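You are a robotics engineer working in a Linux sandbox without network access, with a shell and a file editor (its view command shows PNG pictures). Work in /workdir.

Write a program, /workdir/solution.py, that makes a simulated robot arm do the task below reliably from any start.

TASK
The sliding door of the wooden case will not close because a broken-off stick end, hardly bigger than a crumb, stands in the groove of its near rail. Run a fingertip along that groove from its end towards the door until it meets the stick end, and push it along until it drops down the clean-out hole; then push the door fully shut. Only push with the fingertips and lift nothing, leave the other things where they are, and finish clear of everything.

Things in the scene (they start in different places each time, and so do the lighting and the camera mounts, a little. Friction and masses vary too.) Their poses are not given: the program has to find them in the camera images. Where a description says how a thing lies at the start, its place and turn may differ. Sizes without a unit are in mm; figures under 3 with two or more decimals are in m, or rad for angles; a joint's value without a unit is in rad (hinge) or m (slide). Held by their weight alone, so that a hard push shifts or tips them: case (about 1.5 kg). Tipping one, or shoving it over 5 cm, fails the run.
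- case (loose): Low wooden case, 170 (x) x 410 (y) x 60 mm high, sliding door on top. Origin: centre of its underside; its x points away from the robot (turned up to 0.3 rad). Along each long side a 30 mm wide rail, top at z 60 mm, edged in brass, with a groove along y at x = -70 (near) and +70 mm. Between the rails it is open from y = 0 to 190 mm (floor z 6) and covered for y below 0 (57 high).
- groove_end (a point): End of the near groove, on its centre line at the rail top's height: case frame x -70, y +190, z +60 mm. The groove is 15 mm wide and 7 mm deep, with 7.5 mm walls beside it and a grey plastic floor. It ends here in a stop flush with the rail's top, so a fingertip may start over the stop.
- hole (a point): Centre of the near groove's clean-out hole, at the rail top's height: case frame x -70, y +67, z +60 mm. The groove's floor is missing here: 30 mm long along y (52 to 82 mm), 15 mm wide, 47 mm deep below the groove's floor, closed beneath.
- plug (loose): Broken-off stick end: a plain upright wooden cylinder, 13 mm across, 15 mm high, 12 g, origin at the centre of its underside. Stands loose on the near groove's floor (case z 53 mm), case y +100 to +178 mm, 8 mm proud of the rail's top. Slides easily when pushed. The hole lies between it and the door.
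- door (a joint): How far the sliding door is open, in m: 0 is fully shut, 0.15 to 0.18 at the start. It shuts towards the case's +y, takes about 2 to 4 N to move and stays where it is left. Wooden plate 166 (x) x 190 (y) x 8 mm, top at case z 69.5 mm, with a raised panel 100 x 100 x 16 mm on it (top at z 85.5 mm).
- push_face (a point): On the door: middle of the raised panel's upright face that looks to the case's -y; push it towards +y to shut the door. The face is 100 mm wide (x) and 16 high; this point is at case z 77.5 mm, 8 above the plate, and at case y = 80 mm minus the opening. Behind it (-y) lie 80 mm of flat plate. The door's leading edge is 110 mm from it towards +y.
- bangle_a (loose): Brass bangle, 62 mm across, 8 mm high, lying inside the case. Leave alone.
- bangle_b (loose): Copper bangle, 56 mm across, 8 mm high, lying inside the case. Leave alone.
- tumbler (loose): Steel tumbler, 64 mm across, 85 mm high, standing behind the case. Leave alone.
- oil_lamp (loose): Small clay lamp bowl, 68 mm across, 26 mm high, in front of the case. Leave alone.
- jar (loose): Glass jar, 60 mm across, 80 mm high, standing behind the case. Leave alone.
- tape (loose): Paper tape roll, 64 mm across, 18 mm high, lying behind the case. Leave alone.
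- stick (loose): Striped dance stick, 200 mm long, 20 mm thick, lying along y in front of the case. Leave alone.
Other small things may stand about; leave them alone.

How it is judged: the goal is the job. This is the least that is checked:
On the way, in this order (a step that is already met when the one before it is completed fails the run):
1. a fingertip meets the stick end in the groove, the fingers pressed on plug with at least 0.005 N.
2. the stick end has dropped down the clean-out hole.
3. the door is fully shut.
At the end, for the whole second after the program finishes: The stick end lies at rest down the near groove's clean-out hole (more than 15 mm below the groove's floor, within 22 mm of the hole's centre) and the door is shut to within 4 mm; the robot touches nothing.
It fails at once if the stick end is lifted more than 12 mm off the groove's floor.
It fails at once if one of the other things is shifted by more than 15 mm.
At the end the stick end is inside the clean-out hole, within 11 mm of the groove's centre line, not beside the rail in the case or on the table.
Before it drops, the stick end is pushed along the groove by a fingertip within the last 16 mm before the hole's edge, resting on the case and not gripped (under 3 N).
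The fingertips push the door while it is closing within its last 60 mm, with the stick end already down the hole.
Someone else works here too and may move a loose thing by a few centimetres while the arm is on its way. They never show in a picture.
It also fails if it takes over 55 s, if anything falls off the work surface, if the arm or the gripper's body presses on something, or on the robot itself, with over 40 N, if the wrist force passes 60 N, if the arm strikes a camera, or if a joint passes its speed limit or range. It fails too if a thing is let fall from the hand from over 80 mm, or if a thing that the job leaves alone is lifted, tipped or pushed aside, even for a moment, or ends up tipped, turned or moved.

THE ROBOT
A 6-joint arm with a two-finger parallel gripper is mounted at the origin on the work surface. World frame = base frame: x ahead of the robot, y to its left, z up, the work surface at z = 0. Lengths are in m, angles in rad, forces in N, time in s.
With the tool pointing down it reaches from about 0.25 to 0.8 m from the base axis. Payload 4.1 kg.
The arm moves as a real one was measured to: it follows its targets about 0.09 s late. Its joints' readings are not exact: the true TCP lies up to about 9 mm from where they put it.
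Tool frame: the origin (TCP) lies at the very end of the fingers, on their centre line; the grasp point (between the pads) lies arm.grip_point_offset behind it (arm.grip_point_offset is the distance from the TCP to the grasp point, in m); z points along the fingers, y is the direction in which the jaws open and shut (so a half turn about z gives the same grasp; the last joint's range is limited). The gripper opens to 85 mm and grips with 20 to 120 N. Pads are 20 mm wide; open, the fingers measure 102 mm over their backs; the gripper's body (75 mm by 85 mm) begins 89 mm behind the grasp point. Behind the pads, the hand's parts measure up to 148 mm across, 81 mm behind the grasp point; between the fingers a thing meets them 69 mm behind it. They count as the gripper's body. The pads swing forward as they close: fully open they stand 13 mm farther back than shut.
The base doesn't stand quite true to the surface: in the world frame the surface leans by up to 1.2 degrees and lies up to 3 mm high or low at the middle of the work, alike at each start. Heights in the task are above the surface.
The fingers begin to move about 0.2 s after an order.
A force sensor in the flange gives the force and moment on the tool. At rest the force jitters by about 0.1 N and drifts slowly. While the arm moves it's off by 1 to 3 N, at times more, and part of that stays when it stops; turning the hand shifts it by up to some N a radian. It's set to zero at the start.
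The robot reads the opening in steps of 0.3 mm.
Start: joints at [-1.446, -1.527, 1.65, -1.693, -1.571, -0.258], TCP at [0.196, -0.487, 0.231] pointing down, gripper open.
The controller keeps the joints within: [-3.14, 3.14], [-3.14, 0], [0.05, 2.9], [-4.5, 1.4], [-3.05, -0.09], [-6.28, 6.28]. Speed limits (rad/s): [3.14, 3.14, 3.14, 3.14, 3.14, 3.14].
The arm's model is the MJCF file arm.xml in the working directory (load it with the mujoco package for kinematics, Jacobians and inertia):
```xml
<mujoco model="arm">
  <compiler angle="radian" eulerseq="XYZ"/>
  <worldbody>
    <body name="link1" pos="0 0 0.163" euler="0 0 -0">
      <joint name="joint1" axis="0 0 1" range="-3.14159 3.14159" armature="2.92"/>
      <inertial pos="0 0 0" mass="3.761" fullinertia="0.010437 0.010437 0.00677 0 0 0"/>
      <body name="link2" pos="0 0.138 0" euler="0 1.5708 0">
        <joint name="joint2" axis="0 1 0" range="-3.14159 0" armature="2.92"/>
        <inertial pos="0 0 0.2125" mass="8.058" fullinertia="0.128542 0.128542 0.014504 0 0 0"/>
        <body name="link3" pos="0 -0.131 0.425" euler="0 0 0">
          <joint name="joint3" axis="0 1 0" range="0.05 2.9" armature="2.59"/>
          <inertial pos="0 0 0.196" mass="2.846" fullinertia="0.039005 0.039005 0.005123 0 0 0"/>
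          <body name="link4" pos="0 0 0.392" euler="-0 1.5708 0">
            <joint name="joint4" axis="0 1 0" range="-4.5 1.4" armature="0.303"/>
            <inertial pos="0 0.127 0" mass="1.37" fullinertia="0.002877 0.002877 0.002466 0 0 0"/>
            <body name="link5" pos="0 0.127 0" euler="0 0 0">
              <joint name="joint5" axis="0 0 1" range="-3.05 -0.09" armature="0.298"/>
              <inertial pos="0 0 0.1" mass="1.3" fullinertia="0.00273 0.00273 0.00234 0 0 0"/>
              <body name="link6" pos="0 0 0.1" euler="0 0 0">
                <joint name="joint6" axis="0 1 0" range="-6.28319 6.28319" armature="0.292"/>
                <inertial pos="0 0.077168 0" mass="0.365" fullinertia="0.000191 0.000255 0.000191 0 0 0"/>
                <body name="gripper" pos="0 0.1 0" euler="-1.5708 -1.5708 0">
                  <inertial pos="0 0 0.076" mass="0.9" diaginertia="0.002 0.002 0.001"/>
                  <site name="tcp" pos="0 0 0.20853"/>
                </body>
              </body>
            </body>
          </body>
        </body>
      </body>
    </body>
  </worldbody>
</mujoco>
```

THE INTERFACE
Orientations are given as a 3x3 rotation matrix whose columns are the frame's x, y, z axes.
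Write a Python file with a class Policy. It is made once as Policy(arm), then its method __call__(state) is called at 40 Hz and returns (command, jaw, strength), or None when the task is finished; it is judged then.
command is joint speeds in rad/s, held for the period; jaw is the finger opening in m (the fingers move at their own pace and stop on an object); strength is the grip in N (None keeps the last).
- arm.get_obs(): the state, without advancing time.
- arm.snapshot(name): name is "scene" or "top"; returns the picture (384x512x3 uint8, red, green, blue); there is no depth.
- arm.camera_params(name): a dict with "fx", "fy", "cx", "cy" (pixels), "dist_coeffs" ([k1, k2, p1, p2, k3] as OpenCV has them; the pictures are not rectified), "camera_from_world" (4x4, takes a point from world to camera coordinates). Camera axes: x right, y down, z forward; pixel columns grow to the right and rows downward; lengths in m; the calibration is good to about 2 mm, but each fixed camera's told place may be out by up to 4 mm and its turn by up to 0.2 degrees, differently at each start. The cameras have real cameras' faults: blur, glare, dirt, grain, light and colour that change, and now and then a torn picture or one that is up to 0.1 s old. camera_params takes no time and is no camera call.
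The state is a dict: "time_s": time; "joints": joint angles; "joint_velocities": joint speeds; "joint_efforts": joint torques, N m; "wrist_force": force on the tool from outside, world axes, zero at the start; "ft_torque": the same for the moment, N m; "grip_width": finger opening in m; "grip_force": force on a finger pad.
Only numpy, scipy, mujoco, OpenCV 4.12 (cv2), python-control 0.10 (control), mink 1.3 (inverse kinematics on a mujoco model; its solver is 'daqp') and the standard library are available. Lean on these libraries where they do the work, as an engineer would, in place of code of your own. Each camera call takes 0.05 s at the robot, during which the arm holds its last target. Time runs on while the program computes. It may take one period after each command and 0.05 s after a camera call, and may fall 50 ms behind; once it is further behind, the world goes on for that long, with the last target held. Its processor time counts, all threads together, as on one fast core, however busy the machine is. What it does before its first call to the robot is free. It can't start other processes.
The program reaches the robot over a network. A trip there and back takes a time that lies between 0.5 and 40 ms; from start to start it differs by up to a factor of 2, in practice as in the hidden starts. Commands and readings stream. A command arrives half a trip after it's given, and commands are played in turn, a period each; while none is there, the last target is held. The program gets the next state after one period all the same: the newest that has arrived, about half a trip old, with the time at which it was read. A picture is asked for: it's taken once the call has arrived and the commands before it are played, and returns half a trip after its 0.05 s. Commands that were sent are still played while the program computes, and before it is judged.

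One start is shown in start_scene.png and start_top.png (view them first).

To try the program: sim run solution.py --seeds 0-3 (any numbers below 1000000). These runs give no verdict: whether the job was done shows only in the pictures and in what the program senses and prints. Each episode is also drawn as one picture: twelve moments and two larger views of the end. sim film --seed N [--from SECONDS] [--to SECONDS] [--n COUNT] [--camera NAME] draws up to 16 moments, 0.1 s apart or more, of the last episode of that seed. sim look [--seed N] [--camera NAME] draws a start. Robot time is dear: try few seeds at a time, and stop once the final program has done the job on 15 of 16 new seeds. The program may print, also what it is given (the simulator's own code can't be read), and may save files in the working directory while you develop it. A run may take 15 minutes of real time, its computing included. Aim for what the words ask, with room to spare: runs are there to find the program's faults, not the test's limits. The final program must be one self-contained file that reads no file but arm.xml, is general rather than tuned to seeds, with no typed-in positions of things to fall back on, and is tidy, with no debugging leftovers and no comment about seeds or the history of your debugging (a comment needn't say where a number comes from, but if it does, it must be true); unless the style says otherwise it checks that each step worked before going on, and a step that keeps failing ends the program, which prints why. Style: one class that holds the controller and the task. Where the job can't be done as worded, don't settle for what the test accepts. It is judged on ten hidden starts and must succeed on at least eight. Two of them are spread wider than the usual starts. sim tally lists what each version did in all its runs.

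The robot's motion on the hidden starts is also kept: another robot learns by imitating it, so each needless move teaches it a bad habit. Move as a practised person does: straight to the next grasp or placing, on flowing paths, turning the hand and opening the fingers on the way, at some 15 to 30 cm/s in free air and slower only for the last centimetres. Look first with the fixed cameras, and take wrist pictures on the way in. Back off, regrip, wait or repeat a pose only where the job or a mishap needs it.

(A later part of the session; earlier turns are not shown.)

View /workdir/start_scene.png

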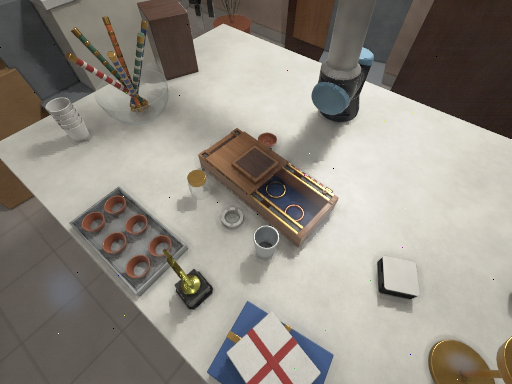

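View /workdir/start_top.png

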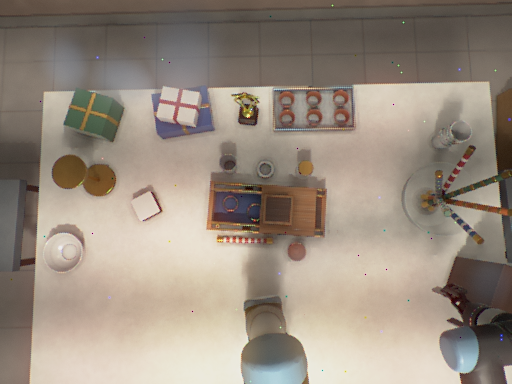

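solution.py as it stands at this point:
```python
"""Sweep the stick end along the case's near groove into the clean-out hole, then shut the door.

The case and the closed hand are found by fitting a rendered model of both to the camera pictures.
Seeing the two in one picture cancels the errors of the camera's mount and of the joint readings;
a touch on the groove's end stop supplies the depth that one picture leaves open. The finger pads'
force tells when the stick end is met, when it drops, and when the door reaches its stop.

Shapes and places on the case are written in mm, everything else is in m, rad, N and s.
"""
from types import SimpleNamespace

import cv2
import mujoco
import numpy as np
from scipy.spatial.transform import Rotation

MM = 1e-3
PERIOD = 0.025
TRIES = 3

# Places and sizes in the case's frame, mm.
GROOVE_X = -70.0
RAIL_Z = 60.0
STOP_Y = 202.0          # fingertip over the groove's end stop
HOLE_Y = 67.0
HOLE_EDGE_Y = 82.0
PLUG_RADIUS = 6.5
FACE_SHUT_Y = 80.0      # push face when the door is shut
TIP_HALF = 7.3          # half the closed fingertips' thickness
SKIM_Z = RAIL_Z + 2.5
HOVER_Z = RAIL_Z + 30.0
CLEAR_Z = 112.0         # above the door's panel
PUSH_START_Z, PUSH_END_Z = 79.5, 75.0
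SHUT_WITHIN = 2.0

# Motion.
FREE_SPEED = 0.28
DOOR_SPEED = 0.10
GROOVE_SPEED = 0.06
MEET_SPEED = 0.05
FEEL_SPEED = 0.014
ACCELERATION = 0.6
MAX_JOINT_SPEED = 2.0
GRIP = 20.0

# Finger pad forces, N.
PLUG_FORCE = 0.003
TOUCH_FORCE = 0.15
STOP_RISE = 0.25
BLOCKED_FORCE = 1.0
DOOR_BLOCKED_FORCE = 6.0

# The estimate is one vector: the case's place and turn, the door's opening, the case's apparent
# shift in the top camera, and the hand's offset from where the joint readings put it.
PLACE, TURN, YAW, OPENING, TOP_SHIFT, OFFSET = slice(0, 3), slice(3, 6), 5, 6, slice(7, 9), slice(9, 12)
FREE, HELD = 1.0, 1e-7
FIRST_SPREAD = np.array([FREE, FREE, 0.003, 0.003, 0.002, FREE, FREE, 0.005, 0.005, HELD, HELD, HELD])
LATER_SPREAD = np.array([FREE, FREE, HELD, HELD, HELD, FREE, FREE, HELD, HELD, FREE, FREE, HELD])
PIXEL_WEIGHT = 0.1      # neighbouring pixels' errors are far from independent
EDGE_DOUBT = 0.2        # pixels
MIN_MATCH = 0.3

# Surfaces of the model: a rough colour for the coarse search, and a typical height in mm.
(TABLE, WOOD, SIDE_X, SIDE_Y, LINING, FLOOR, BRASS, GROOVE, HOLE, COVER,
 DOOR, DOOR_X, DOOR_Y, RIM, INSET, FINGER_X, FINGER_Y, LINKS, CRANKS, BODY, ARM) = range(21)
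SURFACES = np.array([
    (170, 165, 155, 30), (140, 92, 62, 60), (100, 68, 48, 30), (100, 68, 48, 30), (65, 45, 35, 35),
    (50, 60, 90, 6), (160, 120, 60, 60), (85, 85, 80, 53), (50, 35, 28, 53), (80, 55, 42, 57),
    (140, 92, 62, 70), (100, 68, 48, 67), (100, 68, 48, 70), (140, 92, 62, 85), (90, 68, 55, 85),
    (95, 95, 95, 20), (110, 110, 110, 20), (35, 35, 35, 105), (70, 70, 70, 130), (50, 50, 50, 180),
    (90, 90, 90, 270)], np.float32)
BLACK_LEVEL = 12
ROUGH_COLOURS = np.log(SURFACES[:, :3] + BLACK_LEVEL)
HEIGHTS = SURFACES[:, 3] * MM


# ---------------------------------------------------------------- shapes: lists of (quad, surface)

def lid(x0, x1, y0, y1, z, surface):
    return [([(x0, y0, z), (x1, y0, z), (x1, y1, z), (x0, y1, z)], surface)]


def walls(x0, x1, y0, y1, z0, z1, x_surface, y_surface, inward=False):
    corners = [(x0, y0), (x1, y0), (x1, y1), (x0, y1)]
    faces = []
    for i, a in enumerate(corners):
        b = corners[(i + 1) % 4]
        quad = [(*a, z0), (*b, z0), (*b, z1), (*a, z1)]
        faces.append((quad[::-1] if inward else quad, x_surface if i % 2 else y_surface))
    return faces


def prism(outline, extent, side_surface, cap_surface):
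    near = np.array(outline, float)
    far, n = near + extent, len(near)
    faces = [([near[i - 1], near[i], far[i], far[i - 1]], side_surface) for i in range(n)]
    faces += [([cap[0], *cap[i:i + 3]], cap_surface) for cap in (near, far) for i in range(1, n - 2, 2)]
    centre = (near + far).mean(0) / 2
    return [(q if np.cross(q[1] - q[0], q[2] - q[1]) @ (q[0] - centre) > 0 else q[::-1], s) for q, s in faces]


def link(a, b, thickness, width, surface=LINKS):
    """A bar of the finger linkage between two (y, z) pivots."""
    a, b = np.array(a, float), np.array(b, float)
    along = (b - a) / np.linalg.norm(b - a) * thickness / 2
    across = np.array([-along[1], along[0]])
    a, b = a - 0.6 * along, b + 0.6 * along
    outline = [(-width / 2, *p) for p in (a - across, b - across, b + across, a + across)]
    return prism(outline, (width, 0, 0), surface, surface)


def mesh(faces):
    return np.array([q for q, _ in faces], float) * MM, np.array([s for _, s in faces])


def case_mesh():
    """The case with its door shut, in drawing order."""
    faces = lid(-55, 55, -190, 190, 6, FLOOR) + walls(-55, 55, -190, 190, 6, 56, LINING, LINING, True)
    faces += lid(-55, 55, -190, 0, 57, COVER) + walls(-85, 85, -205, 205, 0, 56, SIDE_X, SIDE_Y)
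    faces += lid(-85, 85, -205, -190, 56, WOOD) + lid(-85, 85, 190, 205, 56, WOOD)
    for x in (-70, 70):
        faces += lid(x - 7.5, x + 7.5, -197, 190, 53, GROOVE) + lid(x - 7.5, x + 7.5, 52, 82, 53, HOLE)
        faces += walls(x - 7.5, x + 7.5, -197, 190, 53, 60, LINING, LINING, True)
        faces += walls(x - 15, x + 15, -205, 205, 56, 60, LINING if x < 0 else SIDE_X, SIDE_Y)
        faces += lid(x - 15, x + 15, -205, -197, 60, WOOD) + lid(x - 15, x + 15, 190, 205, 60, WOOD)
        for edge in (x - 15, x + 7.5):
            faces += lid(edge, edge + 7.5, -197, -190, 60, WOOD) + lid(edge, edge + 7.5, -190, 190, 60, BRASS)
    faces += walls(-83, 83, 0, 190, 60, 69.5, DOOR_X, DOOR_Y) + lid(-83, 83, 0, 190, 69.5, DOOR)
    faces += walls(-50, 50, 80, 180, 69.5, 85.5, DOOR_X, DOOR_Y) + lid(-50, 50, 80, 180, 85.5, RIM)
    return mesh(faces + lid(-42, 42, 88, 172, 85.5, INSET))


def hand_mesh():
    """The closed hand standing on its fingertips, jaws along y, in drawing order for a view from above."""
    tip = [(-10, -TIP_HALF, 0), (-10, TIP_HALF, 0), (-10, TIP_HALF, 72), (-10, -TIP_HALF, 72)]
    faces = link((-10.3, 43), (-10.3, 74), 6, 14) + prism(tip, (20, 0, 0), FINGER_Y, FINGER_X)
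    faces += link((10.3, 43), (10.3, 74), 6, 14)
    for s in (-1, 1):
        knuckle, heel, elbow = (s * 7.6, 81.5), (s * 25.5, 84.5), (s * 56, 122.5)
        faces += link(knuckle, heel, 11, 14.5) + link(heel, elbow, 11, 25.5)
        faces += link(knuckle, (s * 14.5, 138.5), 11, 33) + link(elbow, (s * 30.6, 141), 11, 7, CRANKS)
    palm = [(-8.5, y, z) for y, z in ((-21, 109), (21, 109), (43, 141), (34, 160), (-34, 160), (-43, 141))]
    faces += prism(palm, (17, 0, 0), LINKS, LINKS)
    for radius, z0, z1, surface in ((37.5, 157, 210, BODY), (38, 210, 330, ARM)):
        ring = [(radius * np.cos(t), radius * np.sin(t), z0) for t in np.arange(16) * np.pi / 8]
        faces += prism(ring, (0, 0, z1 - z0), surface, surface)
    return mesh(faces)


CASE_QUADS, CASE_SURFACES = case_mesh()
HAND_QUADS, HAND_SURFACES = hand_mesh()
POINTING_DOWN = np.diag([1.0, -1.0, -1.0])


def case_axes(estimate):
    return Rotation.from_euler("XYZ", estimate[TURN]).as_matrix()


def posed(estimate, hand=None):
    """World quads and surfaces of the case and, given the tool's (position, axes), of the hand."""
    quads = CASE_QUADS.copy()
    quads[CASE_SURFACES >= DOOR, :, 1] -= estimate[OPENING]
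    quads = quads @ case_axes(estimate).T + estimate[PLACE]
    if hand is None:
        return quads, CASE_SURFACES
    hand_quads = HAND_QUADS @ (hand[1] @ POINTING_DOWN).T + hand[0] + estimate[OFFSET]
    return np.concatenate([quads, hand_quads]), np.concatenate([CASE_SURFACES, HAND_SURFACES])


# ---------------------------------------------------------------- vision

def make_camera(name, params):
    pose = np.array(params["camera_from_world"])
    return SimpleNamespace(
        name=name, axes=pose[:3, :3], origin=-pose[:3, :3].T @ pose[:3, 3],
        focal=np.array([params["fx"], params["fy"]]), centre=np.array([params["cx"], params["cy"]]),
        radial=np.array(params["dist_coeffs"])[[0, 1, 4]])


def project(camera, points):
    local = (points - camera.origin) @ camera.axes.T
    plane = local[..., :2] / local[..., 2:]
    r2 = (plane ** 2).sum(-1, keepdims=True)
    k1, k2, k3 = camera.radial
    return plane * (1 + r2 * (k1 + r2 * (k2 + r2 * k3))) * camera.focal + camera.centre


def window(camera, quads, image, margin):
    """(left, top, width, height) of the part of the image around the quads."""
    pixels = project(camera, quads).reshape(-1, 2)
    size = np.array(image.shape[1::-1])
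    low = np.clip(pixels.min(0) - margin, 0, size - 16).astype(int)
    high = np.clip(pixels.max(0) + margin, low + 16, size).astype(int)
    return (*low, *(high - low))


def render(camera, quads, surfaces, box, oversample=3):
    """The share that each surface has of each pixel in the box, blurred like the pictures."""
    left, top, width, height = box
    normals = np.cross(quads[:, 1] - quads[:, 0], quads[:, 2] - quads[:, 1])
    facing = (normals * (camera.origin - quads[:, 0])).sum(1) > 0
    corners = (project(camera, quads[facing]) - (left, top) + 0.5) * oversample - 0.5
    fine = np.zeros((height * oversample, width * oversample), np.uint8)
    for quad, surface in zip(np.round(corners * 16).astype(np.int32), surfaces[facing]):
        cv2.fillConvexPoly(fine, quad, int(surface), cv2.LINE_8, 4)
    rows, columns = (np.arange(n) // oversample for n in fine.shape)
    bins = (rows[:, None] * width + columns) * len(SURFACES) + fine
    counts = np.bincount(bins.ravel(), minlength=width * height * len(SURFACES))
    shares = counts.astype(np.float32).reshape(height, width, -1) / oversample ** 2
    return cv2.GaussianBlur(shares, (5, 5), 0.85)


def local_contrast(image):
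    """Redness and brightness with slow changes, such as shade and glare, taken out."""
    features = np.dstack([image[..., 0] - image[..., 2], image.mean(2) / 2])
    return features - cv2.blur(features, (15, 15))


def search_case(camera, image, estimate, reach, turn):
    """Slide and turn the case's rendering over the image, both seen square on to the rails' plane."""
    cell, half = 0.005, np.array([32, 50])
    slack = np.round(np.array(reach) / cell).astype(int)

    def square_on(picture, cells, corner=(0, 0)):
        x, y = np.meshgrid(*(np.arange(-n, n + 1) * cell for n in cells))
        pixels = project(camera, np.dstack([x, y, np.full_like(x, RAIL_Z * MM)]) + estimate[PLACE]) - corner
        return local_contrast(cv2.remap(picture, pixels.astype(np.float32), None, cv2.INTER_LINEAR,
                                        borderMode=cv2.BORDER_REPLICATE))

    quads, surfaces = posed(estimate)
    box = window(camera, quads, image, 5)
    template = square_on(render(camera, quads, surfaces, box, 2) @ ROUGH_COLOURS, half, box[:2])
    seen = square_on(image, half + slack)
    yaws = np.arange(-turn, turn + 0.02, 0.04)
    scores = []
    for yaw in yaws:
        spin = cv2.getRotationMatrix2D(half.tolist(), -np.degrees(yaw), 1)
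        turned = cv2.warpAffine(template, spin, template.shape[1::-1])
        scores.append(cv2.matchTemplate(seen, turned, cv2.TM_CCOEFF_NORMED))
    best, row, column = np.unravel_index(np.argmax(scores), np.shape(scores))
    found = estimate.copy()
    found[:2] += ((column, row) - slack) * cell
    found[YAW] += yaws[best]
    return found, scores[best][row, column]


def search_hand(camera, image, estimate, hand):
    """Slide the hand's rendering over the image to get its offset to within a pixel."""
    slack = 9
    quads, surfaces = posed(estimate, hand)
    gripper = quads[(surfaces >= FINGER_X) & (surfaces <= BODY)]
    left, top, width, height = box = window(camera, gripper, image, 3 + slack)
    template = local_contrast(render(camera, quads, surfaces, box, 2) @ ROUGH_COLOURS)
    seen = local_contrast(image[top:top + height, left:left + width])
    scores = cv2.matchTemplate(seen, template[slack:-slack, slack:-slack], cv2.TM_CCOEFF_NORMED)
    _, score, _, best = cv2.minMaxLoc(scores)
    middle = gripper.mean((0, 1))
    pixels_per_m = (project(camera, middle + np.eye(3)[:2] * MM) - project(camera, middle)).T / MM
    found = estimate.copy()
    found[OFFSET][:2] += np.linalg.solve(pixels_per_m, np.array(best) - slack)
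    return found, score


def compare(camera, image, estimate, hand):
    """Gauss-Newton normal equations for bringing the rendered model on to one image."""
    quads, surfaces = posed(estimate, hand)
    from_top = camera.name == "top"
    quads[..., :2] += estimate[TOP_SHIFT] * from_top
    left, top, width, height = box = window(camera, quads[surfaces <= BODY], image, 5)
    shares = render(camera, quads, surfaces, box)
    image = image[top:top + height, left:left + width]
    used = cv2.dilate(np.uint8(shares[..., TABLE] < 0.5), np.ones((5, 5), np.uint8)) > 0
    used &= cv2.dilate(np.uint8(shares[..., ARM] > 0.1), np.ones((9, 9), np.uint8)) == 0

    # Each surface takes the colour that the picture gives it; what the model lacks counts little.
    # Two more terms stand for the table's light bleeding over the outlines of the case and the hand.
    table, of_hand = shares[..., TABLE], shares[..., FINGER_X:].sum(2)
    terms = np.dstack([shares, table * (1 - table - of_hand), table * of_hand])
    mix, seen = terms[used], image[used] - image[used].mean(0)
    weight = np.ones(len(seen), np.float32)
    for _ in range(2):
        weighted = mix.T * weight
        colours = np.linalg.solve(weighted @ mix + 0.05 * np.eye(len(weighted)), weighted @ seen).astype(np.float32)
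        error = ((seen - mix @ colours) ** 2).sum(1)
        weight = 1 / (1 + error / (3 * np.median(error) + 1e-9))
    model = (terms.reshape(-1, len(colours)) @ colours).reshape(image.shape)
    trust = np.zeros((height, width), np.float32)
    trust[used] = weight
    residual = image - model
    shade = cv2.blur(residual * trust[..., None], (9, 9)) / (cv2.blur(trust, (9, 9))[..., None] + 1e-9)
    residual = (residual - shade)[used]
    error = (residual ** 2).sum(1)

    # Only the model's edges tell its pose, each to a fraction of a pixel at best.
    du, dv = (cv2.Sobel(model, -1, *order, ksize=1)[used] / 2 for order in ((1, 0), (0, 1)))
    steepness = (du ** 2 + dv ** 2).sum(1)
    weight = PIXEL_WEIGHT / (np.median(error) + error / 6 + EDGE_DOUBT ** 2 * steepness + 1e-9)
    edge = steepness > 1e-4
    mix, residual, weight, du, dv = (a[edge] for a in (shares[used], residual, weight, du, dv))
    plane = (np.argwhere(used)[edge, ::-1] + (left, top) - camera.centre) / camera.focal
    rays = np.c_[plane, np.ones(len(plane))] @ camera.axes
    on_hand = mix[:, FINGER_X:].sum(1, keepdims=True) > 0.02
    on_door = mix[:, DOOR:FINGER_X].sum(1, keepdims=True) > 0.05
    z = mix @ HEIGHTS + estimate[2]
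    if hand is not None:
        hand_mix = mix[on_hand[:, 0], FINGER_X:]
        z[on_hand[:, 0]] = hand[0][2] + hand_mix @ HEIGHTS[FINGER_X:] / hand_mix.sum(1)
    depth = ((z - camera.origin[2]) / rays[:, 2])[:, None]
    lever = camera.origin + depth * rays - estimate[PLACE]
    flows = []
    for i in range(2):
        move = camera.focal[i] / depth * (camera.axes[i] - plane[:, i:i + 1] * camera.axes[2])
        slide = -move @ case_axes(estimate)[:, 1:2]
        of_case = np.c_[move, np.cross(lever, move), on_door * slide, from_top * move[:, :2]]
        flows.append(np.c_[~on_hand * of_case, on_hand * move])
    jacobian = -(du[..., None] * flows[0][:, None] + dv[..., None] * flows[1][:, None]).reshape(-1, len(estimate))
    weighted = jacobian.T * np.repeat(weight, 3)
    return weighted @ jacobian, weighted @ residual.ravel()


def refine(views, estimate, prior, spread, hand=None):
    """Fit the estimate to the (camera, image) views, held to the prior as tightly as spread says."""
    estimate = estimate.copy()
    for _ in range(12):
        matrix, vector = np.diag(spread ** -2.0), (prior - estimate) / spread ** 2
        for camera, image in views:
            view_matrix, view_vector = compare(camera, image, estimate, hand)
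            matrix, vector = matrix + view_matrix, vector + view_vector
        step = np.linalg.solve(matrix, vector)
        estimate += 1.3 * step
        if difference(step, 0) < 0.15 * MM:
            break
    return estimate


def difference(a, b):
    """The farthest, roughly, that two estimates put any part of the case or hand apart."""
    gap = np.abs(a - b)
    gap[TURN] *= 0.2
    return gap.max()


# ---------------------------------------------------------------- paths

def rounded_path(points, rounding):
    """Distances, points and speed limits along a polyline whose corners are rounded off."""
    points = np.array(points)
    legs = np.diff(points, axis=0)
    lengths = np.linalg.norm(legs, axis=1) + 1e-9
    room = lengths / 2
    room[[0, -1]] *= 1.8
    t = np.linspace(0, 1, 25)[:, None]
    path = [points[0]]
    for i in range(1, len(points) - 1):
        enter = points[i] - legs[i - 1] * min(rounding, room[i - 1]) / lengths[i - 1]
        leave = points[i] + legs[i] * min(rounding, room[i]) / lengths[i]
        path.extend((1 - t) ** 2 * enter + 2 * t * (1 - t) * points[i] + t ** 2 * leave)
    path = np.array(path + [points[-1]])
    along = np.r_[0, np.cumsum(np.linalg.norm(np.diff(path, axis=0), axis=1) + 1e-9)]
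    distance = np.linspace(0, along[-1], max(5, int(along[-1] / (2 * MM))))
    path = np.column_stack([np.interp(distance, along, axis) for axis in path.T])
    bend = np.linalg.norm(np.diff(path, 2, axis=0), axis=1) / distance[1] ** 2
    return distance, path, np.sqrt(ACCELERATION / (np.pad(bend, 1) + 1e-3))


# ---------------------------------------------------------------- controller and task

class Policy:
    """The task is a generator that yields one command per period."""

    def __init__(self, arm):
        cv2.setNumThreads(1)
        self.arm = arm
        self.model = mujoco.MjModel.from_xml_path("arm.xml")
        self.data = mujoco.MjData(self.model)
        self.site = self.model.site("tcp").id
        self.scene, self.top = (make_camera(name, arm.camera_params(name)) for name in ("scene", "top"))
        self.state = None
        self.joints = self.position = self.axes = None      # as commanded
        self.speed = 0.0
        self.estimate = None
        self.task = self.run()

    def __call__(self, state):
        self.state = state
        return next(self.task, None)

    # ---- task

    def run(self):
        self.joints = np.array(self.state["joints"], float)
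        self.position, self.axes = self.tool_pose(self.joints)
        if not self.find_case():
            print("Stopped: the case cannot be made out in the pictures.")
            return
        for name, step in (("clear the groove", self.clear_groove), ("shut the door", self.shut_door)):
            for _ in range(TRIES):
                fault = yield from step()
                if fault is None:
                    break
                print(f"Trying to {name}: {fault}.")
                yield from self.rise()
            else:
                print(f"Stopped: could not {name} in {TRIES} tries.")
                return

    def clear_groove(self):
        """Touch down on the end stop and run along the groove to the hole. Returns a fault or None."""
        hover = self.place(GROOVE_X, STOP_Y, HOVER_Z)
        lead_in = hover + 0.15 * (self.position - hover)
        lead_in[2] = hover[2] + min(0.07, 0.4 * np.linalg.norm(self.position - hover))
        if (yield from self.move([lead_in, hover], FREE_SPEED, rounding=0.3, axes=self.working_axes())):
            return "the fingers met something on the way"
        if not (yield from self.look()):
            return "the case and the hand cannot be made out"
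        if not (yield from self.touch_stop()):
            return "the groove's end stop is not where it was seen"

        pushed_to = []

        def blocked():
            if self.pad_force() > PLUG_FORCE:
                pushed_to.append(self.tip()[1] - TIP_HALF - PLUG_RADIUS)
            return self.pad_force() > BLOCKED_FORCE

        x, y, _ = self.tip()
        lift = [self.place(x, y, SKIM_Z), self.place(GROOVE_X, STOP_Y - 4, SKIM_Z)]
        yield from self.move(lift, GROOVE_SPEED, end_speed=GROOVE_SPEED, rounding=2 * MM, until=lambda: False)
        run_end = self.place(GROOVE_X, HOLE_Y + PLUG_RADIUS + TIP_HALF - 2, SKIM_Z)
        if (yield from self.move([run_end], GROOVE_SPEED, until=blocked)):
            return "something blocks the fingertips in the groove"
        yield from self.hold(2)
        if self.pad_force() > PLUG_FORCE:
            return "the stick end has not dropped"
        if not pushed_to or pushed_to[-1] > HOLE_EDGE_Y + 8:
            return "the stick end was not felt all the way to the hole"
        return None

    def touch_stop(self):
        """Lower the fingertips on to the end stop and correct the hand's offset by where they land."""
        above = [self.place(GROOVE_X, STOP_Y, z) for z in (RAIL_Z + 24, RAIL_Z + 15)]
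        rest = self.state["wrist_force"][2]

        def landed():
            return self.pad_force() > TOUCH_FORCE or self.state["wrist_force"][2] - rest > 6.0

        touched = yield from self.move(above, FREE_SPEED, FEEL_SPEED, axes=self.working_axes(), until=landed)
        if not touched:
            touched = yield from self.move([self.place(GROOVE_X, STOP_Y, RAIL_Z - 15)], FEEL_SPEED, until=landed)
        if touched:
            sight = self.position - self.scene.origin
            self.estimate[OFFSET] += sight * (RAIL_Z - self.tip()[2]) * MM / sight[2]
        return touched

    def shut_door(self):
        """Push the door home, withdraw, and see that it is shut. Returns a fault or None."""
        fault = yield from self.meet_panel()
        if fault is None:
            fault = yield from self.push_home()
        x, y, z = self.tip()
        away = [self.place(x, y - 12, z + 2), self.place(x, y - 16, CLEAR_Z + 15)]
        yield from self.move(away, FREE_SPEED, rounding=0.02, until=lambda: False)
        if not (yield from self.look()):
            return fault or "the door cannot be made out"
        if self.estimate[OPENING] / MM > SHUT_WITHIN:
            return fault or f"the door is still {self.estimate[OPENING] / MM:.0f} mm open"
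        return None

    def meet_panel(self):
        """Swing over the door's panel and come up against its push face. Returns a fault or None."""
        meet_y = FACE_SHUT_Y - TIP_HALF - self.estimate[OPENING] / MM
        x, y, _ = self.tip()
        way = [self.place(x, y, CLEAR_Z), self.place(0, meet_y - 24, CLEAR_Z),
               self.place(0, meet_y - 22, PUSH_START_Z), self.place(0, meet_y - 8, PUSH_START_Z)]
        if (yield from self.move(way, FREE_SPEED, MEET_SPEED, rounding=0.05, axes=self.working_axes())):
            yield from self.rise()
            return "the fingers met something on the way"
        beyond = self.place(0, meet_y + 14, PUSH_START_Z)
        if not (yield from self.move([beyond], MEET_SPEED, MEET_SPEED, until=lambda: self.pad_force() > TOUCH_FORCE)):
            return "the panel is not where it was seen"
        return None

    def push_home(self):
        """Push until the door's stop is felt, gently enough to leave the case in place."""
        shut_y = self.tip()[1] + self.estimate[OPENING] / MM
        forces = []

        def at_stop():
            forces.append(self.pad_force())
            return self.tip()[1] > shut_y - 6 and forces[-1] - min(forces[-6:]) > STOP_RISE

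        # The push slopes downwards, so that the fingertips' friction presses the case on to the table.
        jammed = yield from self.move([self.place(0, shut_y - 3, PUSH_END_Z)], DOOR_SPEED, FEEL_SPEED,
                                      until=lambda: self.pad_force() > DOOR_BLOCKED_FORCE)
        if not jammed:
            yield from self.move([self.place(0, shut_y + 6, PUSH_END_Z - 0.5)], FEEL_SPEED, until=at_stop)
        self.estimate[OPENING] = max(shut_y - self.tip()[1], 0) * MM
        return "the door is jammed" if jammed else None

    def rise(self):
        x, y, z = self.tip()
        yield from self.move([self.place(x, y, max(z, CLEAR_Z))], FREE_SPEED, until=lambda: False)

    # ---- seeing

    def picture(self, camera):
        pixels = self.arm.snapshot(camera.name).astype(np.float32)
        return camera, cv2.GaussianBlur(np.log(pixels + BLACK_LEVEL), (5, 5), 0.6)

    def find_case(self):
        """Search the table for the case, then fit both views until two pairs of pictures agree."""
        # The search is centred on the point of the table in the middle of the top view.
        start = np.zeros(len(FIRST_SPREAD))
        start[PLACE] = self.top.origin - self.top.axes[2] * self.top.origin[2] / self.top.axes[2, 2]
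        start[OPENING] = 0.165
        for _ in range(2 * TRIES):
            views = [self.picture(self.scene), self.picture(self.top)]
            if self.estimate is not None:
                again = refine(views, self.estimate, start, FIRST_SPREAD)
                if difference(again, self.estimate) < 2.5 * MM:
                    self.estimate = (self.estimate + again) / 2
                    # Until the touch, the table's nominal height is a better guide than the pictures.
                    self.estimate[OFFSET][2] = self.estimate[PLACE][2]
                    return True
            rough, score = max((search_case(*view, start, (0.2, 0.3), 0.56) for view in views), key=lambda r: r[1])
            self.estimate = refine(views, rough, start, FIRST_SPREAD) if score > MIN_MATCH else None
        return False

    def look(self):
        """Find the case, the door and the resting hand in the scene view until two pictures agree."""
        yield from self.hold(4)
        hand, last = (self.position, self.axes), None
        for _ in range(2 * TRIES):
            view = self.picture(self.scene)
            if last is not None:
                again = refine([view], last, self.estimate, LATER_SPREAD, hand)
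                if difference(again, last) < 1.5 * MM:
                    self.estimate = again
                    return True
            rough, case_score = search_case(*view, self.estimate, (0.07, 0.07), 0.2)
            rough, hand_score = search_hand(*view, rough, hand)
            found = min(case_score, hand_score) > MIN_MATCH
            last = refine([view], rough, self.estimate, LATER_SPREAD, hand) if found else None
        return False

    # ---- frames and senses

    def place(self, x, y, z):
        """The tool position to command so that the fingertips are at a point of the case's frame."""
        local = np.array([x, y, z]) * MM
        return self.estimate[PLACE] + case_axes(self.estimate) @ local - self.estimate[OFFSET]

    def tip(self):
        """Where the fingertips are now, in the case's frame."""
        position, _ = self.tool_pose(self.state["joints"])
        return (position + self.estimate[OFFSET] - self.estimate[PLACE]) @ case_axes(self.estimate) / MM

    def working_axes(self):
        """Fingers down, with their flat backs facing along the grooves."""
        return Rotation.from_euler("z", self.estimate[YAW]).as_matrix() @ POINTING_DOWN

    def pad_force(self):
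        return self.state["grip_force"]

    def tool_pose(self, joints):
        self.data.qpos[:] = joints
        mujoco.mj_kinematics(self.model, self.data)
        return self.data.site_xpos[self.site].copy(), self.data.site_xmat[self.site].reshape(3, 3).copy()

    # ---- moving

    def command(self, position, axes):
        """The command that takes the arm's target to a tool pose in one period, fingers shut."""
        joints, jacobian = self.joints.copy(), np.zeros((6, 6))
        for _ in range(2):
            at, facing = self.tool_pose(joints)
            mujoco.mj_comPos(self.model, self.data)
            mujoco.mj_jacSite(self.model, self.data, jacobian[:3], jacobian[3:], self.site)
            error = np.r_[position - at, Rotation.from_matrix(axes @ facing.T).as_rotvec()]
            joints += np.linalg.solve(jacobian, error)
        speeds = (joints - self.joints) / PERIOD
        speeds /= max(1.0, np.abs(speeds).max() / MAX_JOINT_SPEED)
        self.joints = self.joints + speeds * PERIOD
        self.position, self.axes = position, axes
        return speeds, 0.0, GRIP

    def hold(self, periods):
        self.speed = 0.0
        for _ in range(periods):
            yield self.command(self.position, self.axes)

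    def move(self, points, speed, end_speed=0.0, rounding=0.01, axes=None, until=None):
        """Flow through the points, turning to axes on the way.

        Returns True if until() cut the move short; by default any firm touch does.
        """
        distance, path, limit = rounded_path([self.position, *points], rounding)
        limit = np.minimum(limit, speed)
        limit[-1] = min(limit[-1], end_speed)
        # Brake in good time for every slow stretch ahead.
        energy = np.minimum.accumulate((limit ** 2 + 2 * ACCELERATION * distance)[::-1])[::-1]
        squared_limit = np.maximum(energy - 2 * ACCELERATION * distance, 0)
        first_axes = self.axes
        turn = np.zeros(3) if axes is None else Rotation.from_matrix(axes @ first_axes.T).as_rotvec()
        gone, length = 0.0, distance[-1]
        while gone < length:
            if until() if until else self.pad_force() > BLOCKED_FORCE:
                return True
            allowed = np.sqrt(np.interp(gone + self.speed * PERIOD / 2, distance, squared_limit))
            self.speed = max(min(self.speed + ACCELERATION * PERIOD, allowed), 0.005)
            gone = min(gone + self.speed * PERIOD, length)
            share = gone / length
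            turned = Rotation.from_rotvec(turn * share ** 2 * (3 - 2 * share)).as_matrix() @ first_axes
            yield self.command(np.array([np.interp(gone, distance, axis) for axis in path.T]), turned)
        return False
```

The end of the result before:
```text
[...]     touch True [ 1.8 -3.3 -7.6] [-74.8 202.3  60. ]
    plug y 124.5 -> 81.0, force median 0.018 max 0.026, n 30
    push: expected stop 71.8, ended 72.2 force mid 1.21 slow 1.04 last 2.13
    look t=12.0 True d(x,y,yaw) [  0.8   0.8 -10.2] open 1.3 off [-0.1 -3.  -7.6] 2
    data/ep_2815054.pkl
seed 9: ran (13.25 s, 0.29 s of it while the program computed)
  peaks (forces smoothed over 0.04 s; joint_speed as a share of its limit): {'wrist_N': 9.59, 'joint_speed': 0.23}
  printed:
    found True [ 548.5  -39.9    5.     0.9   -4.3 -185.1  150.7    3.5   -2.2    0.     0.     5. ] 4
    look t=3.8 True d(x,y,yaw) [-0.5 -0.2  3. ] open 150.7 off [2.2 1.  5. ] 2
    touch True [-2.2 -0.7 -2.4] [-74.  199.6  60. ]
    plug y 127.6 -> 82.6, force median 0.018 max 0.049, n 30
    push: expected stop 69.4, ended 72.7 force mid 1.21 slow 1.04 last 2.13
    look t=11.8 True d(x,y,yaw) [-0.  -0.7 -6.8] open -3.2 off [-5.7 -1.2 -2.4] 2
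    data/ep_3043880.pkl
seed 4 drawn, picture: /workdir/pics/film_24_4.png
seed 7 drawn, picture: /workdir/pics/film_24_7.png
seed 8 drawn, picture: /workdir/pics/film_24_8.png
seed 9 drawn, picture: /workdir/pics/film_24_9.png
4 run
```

```bash
cd /workdir; cat > ov.py <<'E'
import pickle,sys
from solution import *
d=pickle.load(open(sys.argv[1],'rb'));cam=make_camera('scene',d['cp']['scene']);out=[]
for k,(e0,hand,e) in enumerate(d['looks'][:4]):
    raw=[p[2] for p in d['pics'] if p[0]==k and p[1]=='scene'][-1]
    q,s=posed(e,hand);x,y,w,h=box=window(cam,posed(e)[0],raw,14);c=render(cam,q,s,box,6)
    z=cv2.resize((255*(raw[y:y+h,x:x+w,::-1]/255)**.7).astype(np.uint8),(900,720),interpolation=cv2.INTER_CUBIC)
    for m,col in((c[...,FINGER_X:].sum(2),(0,255,0)),(c[...,[BRASS,INSET]].sum(2),(255,0,0)),(c[...,0],(0,0,255)),(c[...,DOOR],(255,255,0))):
        cv2.drawContours(z,cv2.findContours((cv2.resize(m,(900,720),interpolation=cv2.INTER_CUBIC)>.5).astype(np.uint8),cv2.RETR_LIST,1)[0],-1,col,1)
    out.append(z)
out+=[out[0]*0]*(4-len(out));cv2.imwrite('v.png',np.vstack([np.hstack(out[:2]),np.hstack(out[2:])]))
E
python ov.py data/ep_2504559.pkl
```

View /workdir/v.png

View /workdir/pics/film_24_4.png

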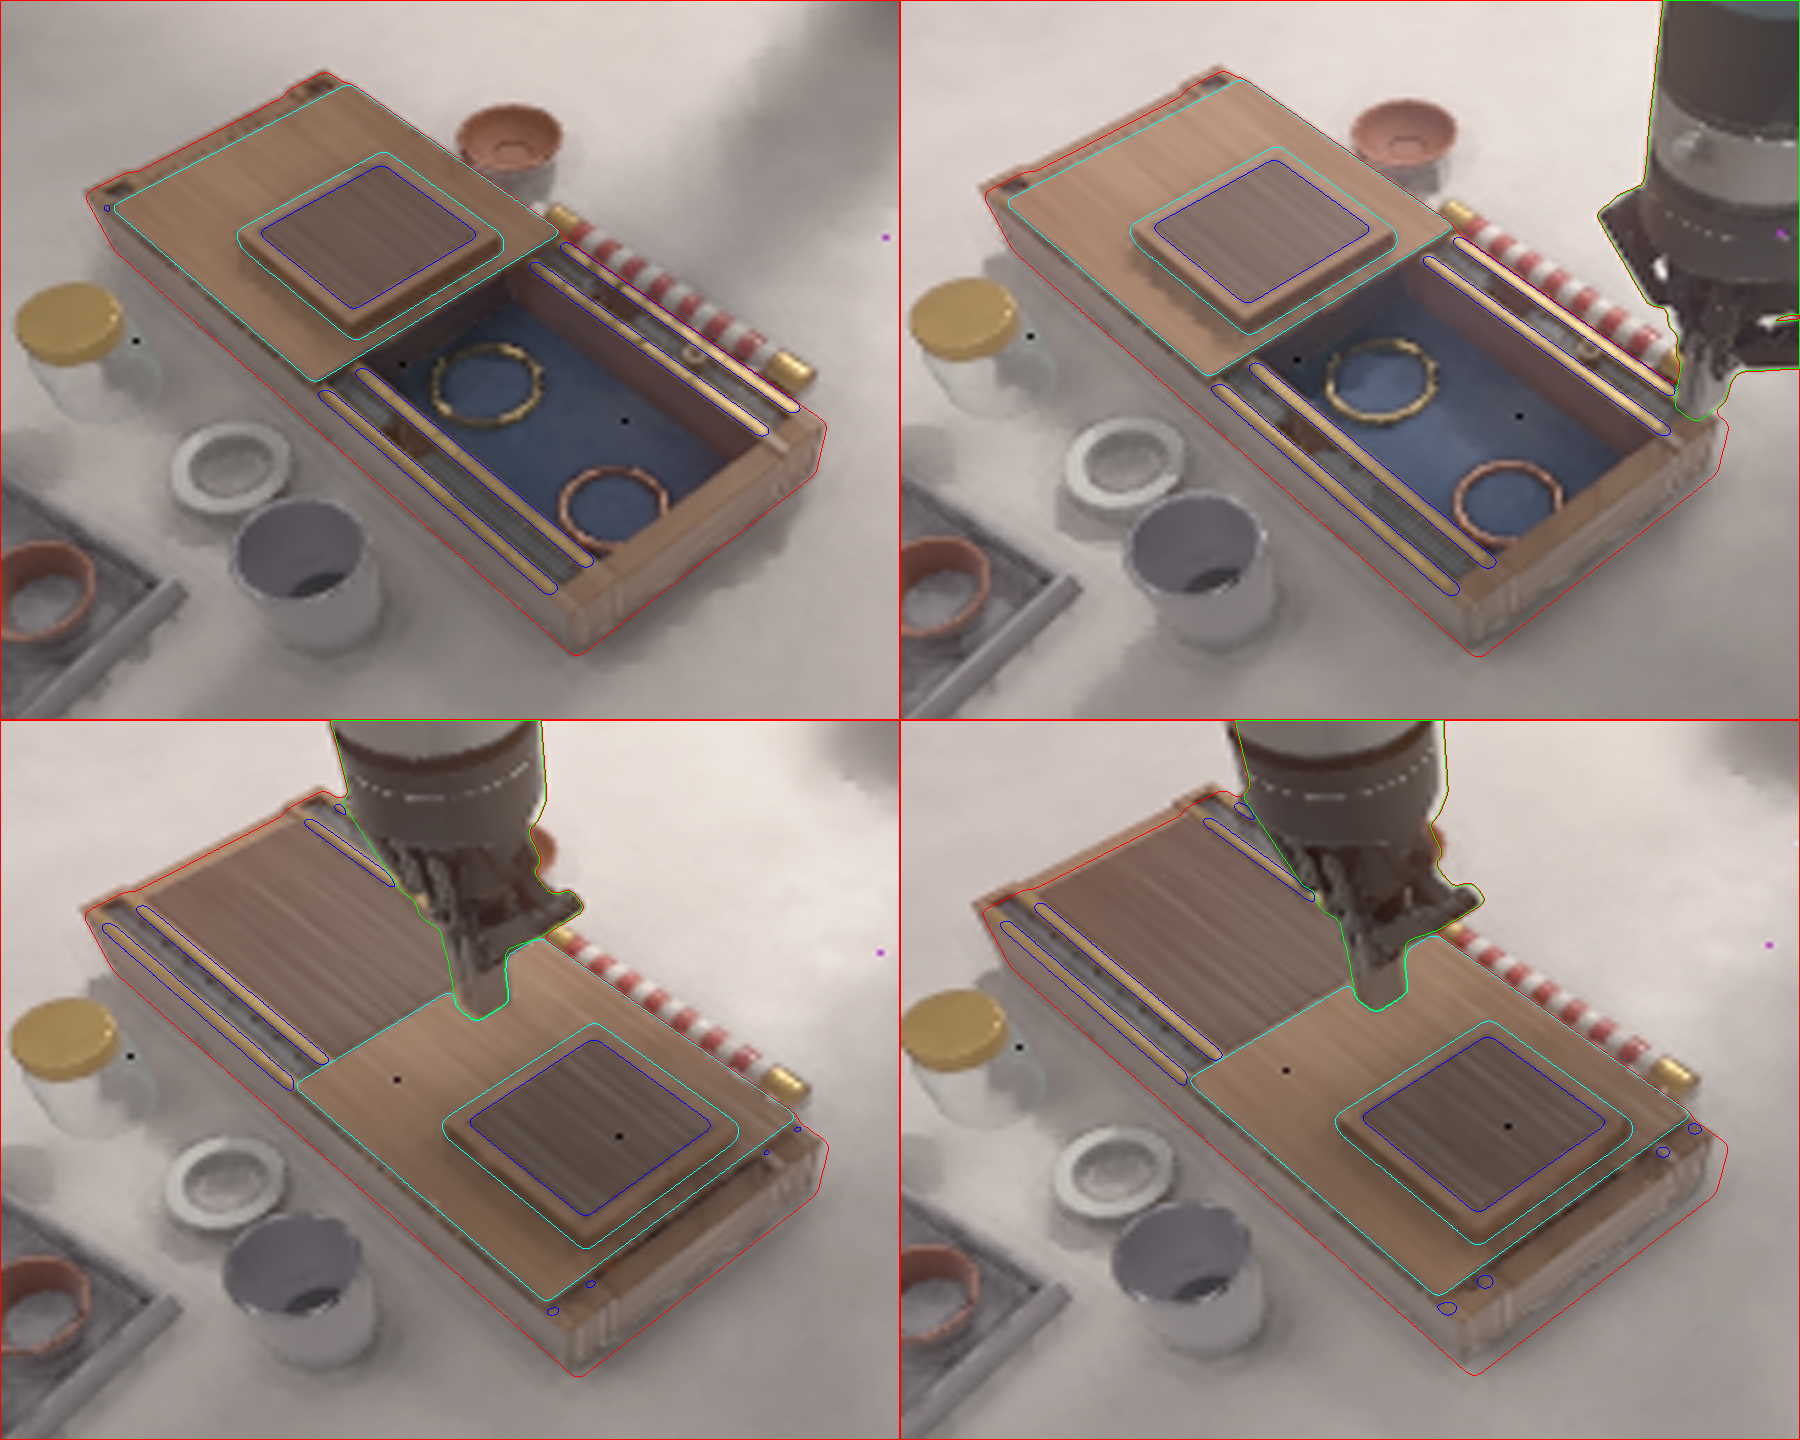

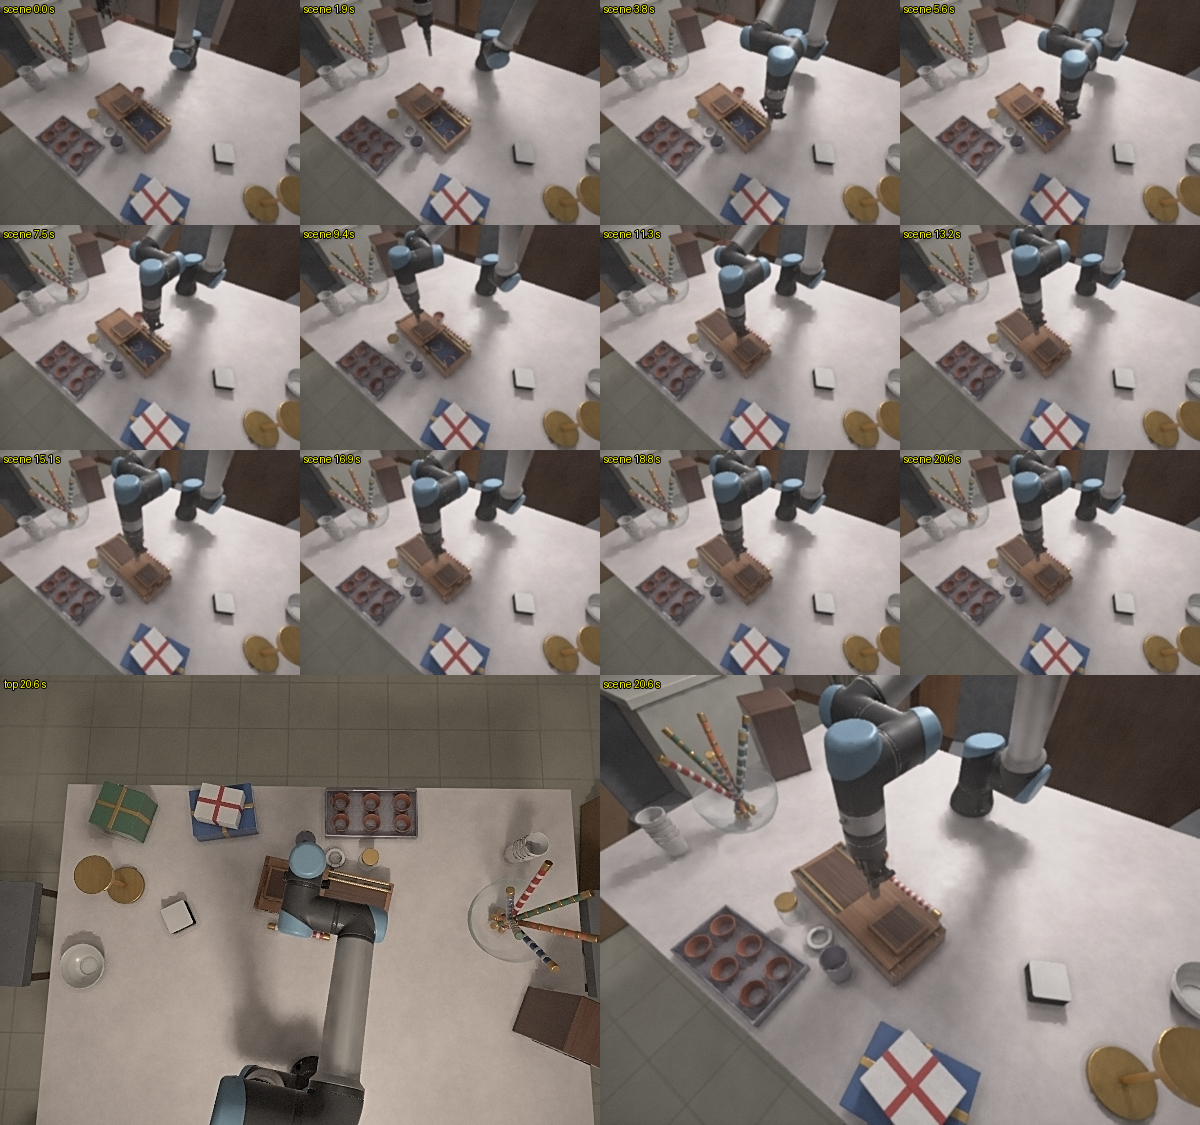

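```bash
cd /workdir; cp solution.py old.py; python - <<'E'
s=open('solution.py').read()
def rep(a,b):
    global s
    assert s.count(a)==1,a
    s=s.replace(a,b)
a=s.index("    # Each surface takes");b=s.index("    # Only the model's edges")
s=s[:a]+'''    def local_mean(values, trust, size):
        total = cv2.blur(values * trust[..., None], (size, size))
        return total / (cv2.blur(trust, (size, size))[..., None] + 1e-3)

    # The table takes the colour seen nearby, each other surface the one colour that suits it best.
    # A last term stands for the table's light bleeding over the dark hand's outline.
    table = shares[..., TABLE]
    image = image - image[used].mean(0)
    backdrop = table[..., None] * local_mean(image, np.float32(table > 0.97), 9)
    terms = np.dstack([shares[..., TABLE + 1:], table * shares[..., FINGER_X:].sum(2)])
    mix, seen = terms[used], (image - backdrop)[used]
    weight = np.ones(len(seen), np.float32)
    for _ in range(2):
        weighted = mix.T * weight
        colours = np.linalg.solve(weighted @ mix + 0.05 * np.eye(len(weighted)), weighted @ seen).astype(np.float32)
        error = ((seen - mix @ colours) ** 2).sum(1)
        weight = 1 / (1 + error / (3 * np.median(error) + 1e-9))
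    model = backdrop + (terms.reshape(-1, len(colours)) @ colours).reshape(image.shape)

    # Shade and glare change slowly across the surfaces.
    trust = np.zeros((height, width), np.float32)
    trust[used] = weight
    model += (1 - table[..., None]) * local_mean(image - model, trust * (1 - table) ** 2, 9)
    residual = (image - model)[used]
    error = (residual ** 2).sum(1)

'''+s[b:]
rep("window(camera, quads[surfaces <= BODY], image, 5)","window(camera, quads[surfaces <= BODY], image, 6)")
a=s.index("    def shut_door");b=s.index("    def meet_panel")
s=s[:a]+'''    def shut_door(self):
        """Push the door home and withdraw. Returns a fault or None."""
        fault = (yield from self.meet_panel()) or (yield from self.push_home())
        x, y, z = self.tip()
        away = [self.place(x, y - 12, z + 2), self.place(x, y - 16, CLEAR_Z + 15)]
        yield from self.move(away, FREE_SPEED, rounding=0.02, until=lambda: False)
        # If the stop was not felt where it should be, the camera decides, and guides the next try.
        if fault and (yield from self.look()) and self.estimate[OPENING] < SHUT_WITHIN:
            return None
        return fault

'''+s[b:]
rep("SHUT_WITHIN = 2.0\n","")
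rep("TRIES = 3\n","TRIES = 3\nSHUT_WITHIN = 0.002\n")
a=s.index("    def push_home");b=s.index("    def rise")
s=s[:a]+'''    def push_home(self):
        """Push until the door's stop is felt, and no harder, or the case slides. Returns a fault or None."""
        shut_y = self.tip()[1] + self.estimate[OPENING] / MM
        under_way = self.state["time_s"] + 0.15

        def resisted():
            if self.state["time_s"] < under_way:
                return self.pad_force() > DOOR_BLOCKED_FORCE
            self.door_drag.append(self.pad_force())
            return self.pad_force() > np.median(self.door_drag) + STOP_RISE

        # The push slopes downwards, so that the fingertips' friction presses the case on to the table.
        nearly = self.place(0, max(shut_y - 3, self.tip()[1] + 6), PUSH_END_Z)
        past = self.place(0, shut_y + 7, PUSH_END_Z - 0.5)
        stopped = ((yield from self.move([nearly], DOOR_SPEED, FEEL_SPEED, until=resisted))
                   or (yield from self.move([past], FEEL_SPEED, until=resisted)))
        short = shut_y - self.tip()[1]
        self.estimate[OPENING] = max(short, 0) * MM
        if not stopped:
            return "the door's stop was not felt"
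        return f"the door sticks {short:.0f} mm short of its stop" if short > 4 else None

'''+s[b:]
rep("STOP_RISE = 0.25","STOP_RISE = 0.2")
rep("        self.estimate = None\n        self.task","        self.estimate = None\n        self.door_drag = []                                 # pad forces felt while the door slid\n        self.task")
open('solution.py','w').write(s)
E
cat > replay.py <<'E'
import pickle,time,glob,sys,importlib,numpy as np,cv2
S=importlib.import_module(sys.argv[1])
for a in sys.argv[2:]: exec('S.'+a)
np.set_printoptions(precision=1,suppress=True,linewidth=200)
class Arm:
    def __init__(s,cp): s.cp=cp
    def load(s,pics): s.pics={c:[p[2] for p in pics if p[1]==c] for c in('scene','top')};s.n={'scene':0,'top':0}
    def camera_params(s,n): return s.cp[n]
    def snapshot(s,n): s.n[n]+=1;return s.pics[n][(s.n[n]-1)%len(s.pics[n])]
sc=[]
for nm in('search_case','search_hand'):
    def wrap(f):
        def g(*a): r=f(*a);sc.append(r[1]);return r
        return g
    setattr(S,nm,wrap(getattr(S,nm)))
for f in sorted(glob.glob('data/ep_*')):
    d=pickle.load(open(f,'rb'));a=Arm(d['cp']);P=S.Policy(a);P.hold=lambda n:iter(());a.load([p for p in d['pics'] if p[0]==0]);sc.clear();t=time.process_time()
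    ok=P.find_case();o='%s %s z%5.1f tilt%s op%.1f n%d %.2fs'%(f[8:12],ok,P.estimate[2]*1e3,P.estimate[3:5]*1e3,P.estimate[6]*1e3,a.n['scene'],time.process_time()-t)
    for k in sorted({1,len(d['looks'])-1}):
        e0,hand,e1=d['looks'][k];P.position,P.axes=hand;a.load([p for p in d['pics'] if p[0]==k])
        if e0[6]<.05:P.estimate[6]=0;P.estimate[11]=P.estimate[2]-.008
        e=P.estimate.copy();t=time.process_time()
        try: next(P.look())
        except StopIteration as x: o+=' | %s d%s off%s n%d %.2fs'%(x.value,(P.estimate-e)[[0,1,5,6]]*1e3,P.estimate[9:11]*1e3,a.n['scene'],time.process_time()-t)
    print(o,np.round(np.array(sc[:6])*100).astype(int))
E
export OMP_NUM_THREADS=1; python replay.py old; echo; python replay.py solution
```

```text
2504 True z  3.2 tilt[ 3.  -0.4] op176.3 n2 0.32s | True d[1.1 4.7 1.9 5.8] off[ 0.6 -0.8] n2 0.14s | True d[  4.1  16.6 -11.3  11.5] off[-7.4 -3.1] n3 0.38s [48 65 57 62 44 43]
2537 True z  0.9 tilt[-4.7 -3.4] op174.9 n2 0.27s | True d[ 0.1  0.  -2.2  0.1] off[ 5.9 -1.9] n2 0.11s | True d[ 0.2  0.7 -8.3  0.1] off[-1.5 -2.5] n2 0.12s [66 62 65 67 59 40]
2815 True z -1.7 tilt[1.7 2.1] op153.4 n2 0.29s | True d[0.1 0.4 1.1 0.1] off[ 6.7 -3. ] n2 0.10s | True d[  0.8   0.8 -10.3   1.3] off[-2.  -3.7] n2 0.12s [58 63 64 56 58 31]
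2923 True z -2.2 tilt[1.4 0.7] op179.6 n2 0.36s | True d[ 0.  -0.1 -0.6 -0.3] off[-1.3 -4. ] n2 0.08s | True d[  0.7   0.5 -12.9   0.5] off[-8.3 -6.2] n2 0.08s [59 59 61 65 58 47]
2940 True z  8.7 tilt[-3.  -2.3] op165.1 n2 0.33s | True d[-0.  -0.1 -0.5  0.4] off[ 1.5 -2.3] n2 0.09s | True d[ 0.2 -0.5 -5.5 -2. ] off[-7.2 -4.4] n2 0.10s [61 53 64 54 57 38]
3016 True z  2.4 tilt[-2.3 -0.2] op171.5 n2 0.30s | True d[0.  0.6 1.7 0.3] off[ 2.9 -0. ] n2 0.09s | True d[-0.1 -0.5 -5.7 -1.7] off[-3.1 -3.2] n2 0.10s [64 59 63 56 64 54]
3043 True z  5.0 tilt[ 0.9 -4.3] op150.7 n2 0.35s | True d[-0.5 -0.2  3.  -0. ] off[2.2 1. ] n2 0.08s | True d[-0.1 -0.7 -7.3 -3.2] off[-5.7 -1.1] n2 0.09s [59 60 58 60 49 42]
3080 True z -0.5 tilt[-1.5  4.6] op173.9 n2 0.29s | True d[-0.2  0.3 -0.9  0.4] off[-0.7 -2.5] n2 0.05s | True d[-0.3 -0.6  0.6 -1.6] off[-8.5 -3.8] n2 0.09s [67 62 69 67 63 46]
3161 True z  0.1 tilt[-3.8 -0.3] op156.9 n2 0.33s | True d[-0.3 -0.3 -0.2 -0. ] off[1.9 0. ] n2 0.08s | True d[ 0.5 -0.3 -1.2 -1.1] off[-5. -2.] n2 0.10s [67 73 65 39 66 40]

2504 True z  5.3 tilt[ 0.4 -1.1] op175.8 n2 0.28s | True d[0.1 1.6 1.4 2.4] off[ 1.5 -0.5] n2 0.08s | False d[0. 0. 0. 0.] off[ 1.5 -0.5] n6 1.24s [48 65 57 62 44 42]
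2537 True z  0.1 tilt[-3.5 -0.7] op175.1 n2 0.25s | True d[0.1 0.3 0.1 0.5] off[ 4.7 -2.1] n2 0.11s | True d[ 0.2  0.3 -8.1 -0.1] off[-2.3 -2.8] n2 0.13s [66 62 65 68 59 42]
2815 True z -0.0 tilt[-1.4  2.1] op152.9 n2 0.30s | True d[-0.   0.1  0.9 -0.2] off[ 7.7 -3. ] n2 0.13s | True d[ 0.4  1.5 -9.3  2.5] off[-0.6 -3.1] n2 0.11s [58 63 64 54 58 31]
2923 True z -1.2 tilt[-3.   0.2] op179.3 n2 0.31s | True d[-0.1 -0.2 -1.4 -0.4] off[-0.8 -3.9] n2 0.06s | True d[ 0.5  0.3 -9.6  0.1] off[-7.8 -6.2] n2 0.09s [59 59 61 64 59 45]
2940 True z  6.6 tilt[-3.1  0.5] op165.7 n2 0.35s | True d[-0.1  0.  -0.1  0.9] off[-0.1 -2.7] n2 0.08s | True d[ 0.4  0.1 -5.2 -0.9] off[-7.2 -5.3] n2 0.07s [61 53 65 54 57 38]
3016 True z  3.9 tilt[-6.4 -1.3] op172.0 n2 0.23s | True d[-0.1  0.3  1.6  0.2] off[4.2 0.5] n2 0.10s | True d[-0.   0.1 -4.9 -0.3] off[-2.2 -1.9] n2 0.10s [64 59 62 56 63 52]
3043 True z  4.6 tilt[ 0.4 -3.2] op151.5 n2 0.38s | True d[-0.1 -0.3  1.9  0.2] off[1.8 0.9] n2 0.09s | True d[ 0.2  0.8 -6.4 -1. ] off[-5.  -1.1] n2 0.06s [59 60 59 61 51 42]
3080 True z  4.0 tilt[-4.   4.3] op173.4 n2 0.31s | True d[-0.   0.2 -0.5  0.4] off[ 3.  -2.1] n2 0.09s | True d[-0.   0.3 -0.7 -0.1] off[-4.9 -2. ] n2 0.08s [67 62 68 68 62 44]
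3161 True z -1.4 tilt[-3.8  0.3] op157.9 n2 0.32s | True d[ 0.  0.  0. -0.] off[ 0.3 -0.1] n2 0.04s | True d[ 0.2 -0.3 -1.7 -0.5] off[-6.  -2.9] n2 0.11s [67 73 66 39 67 43]
```

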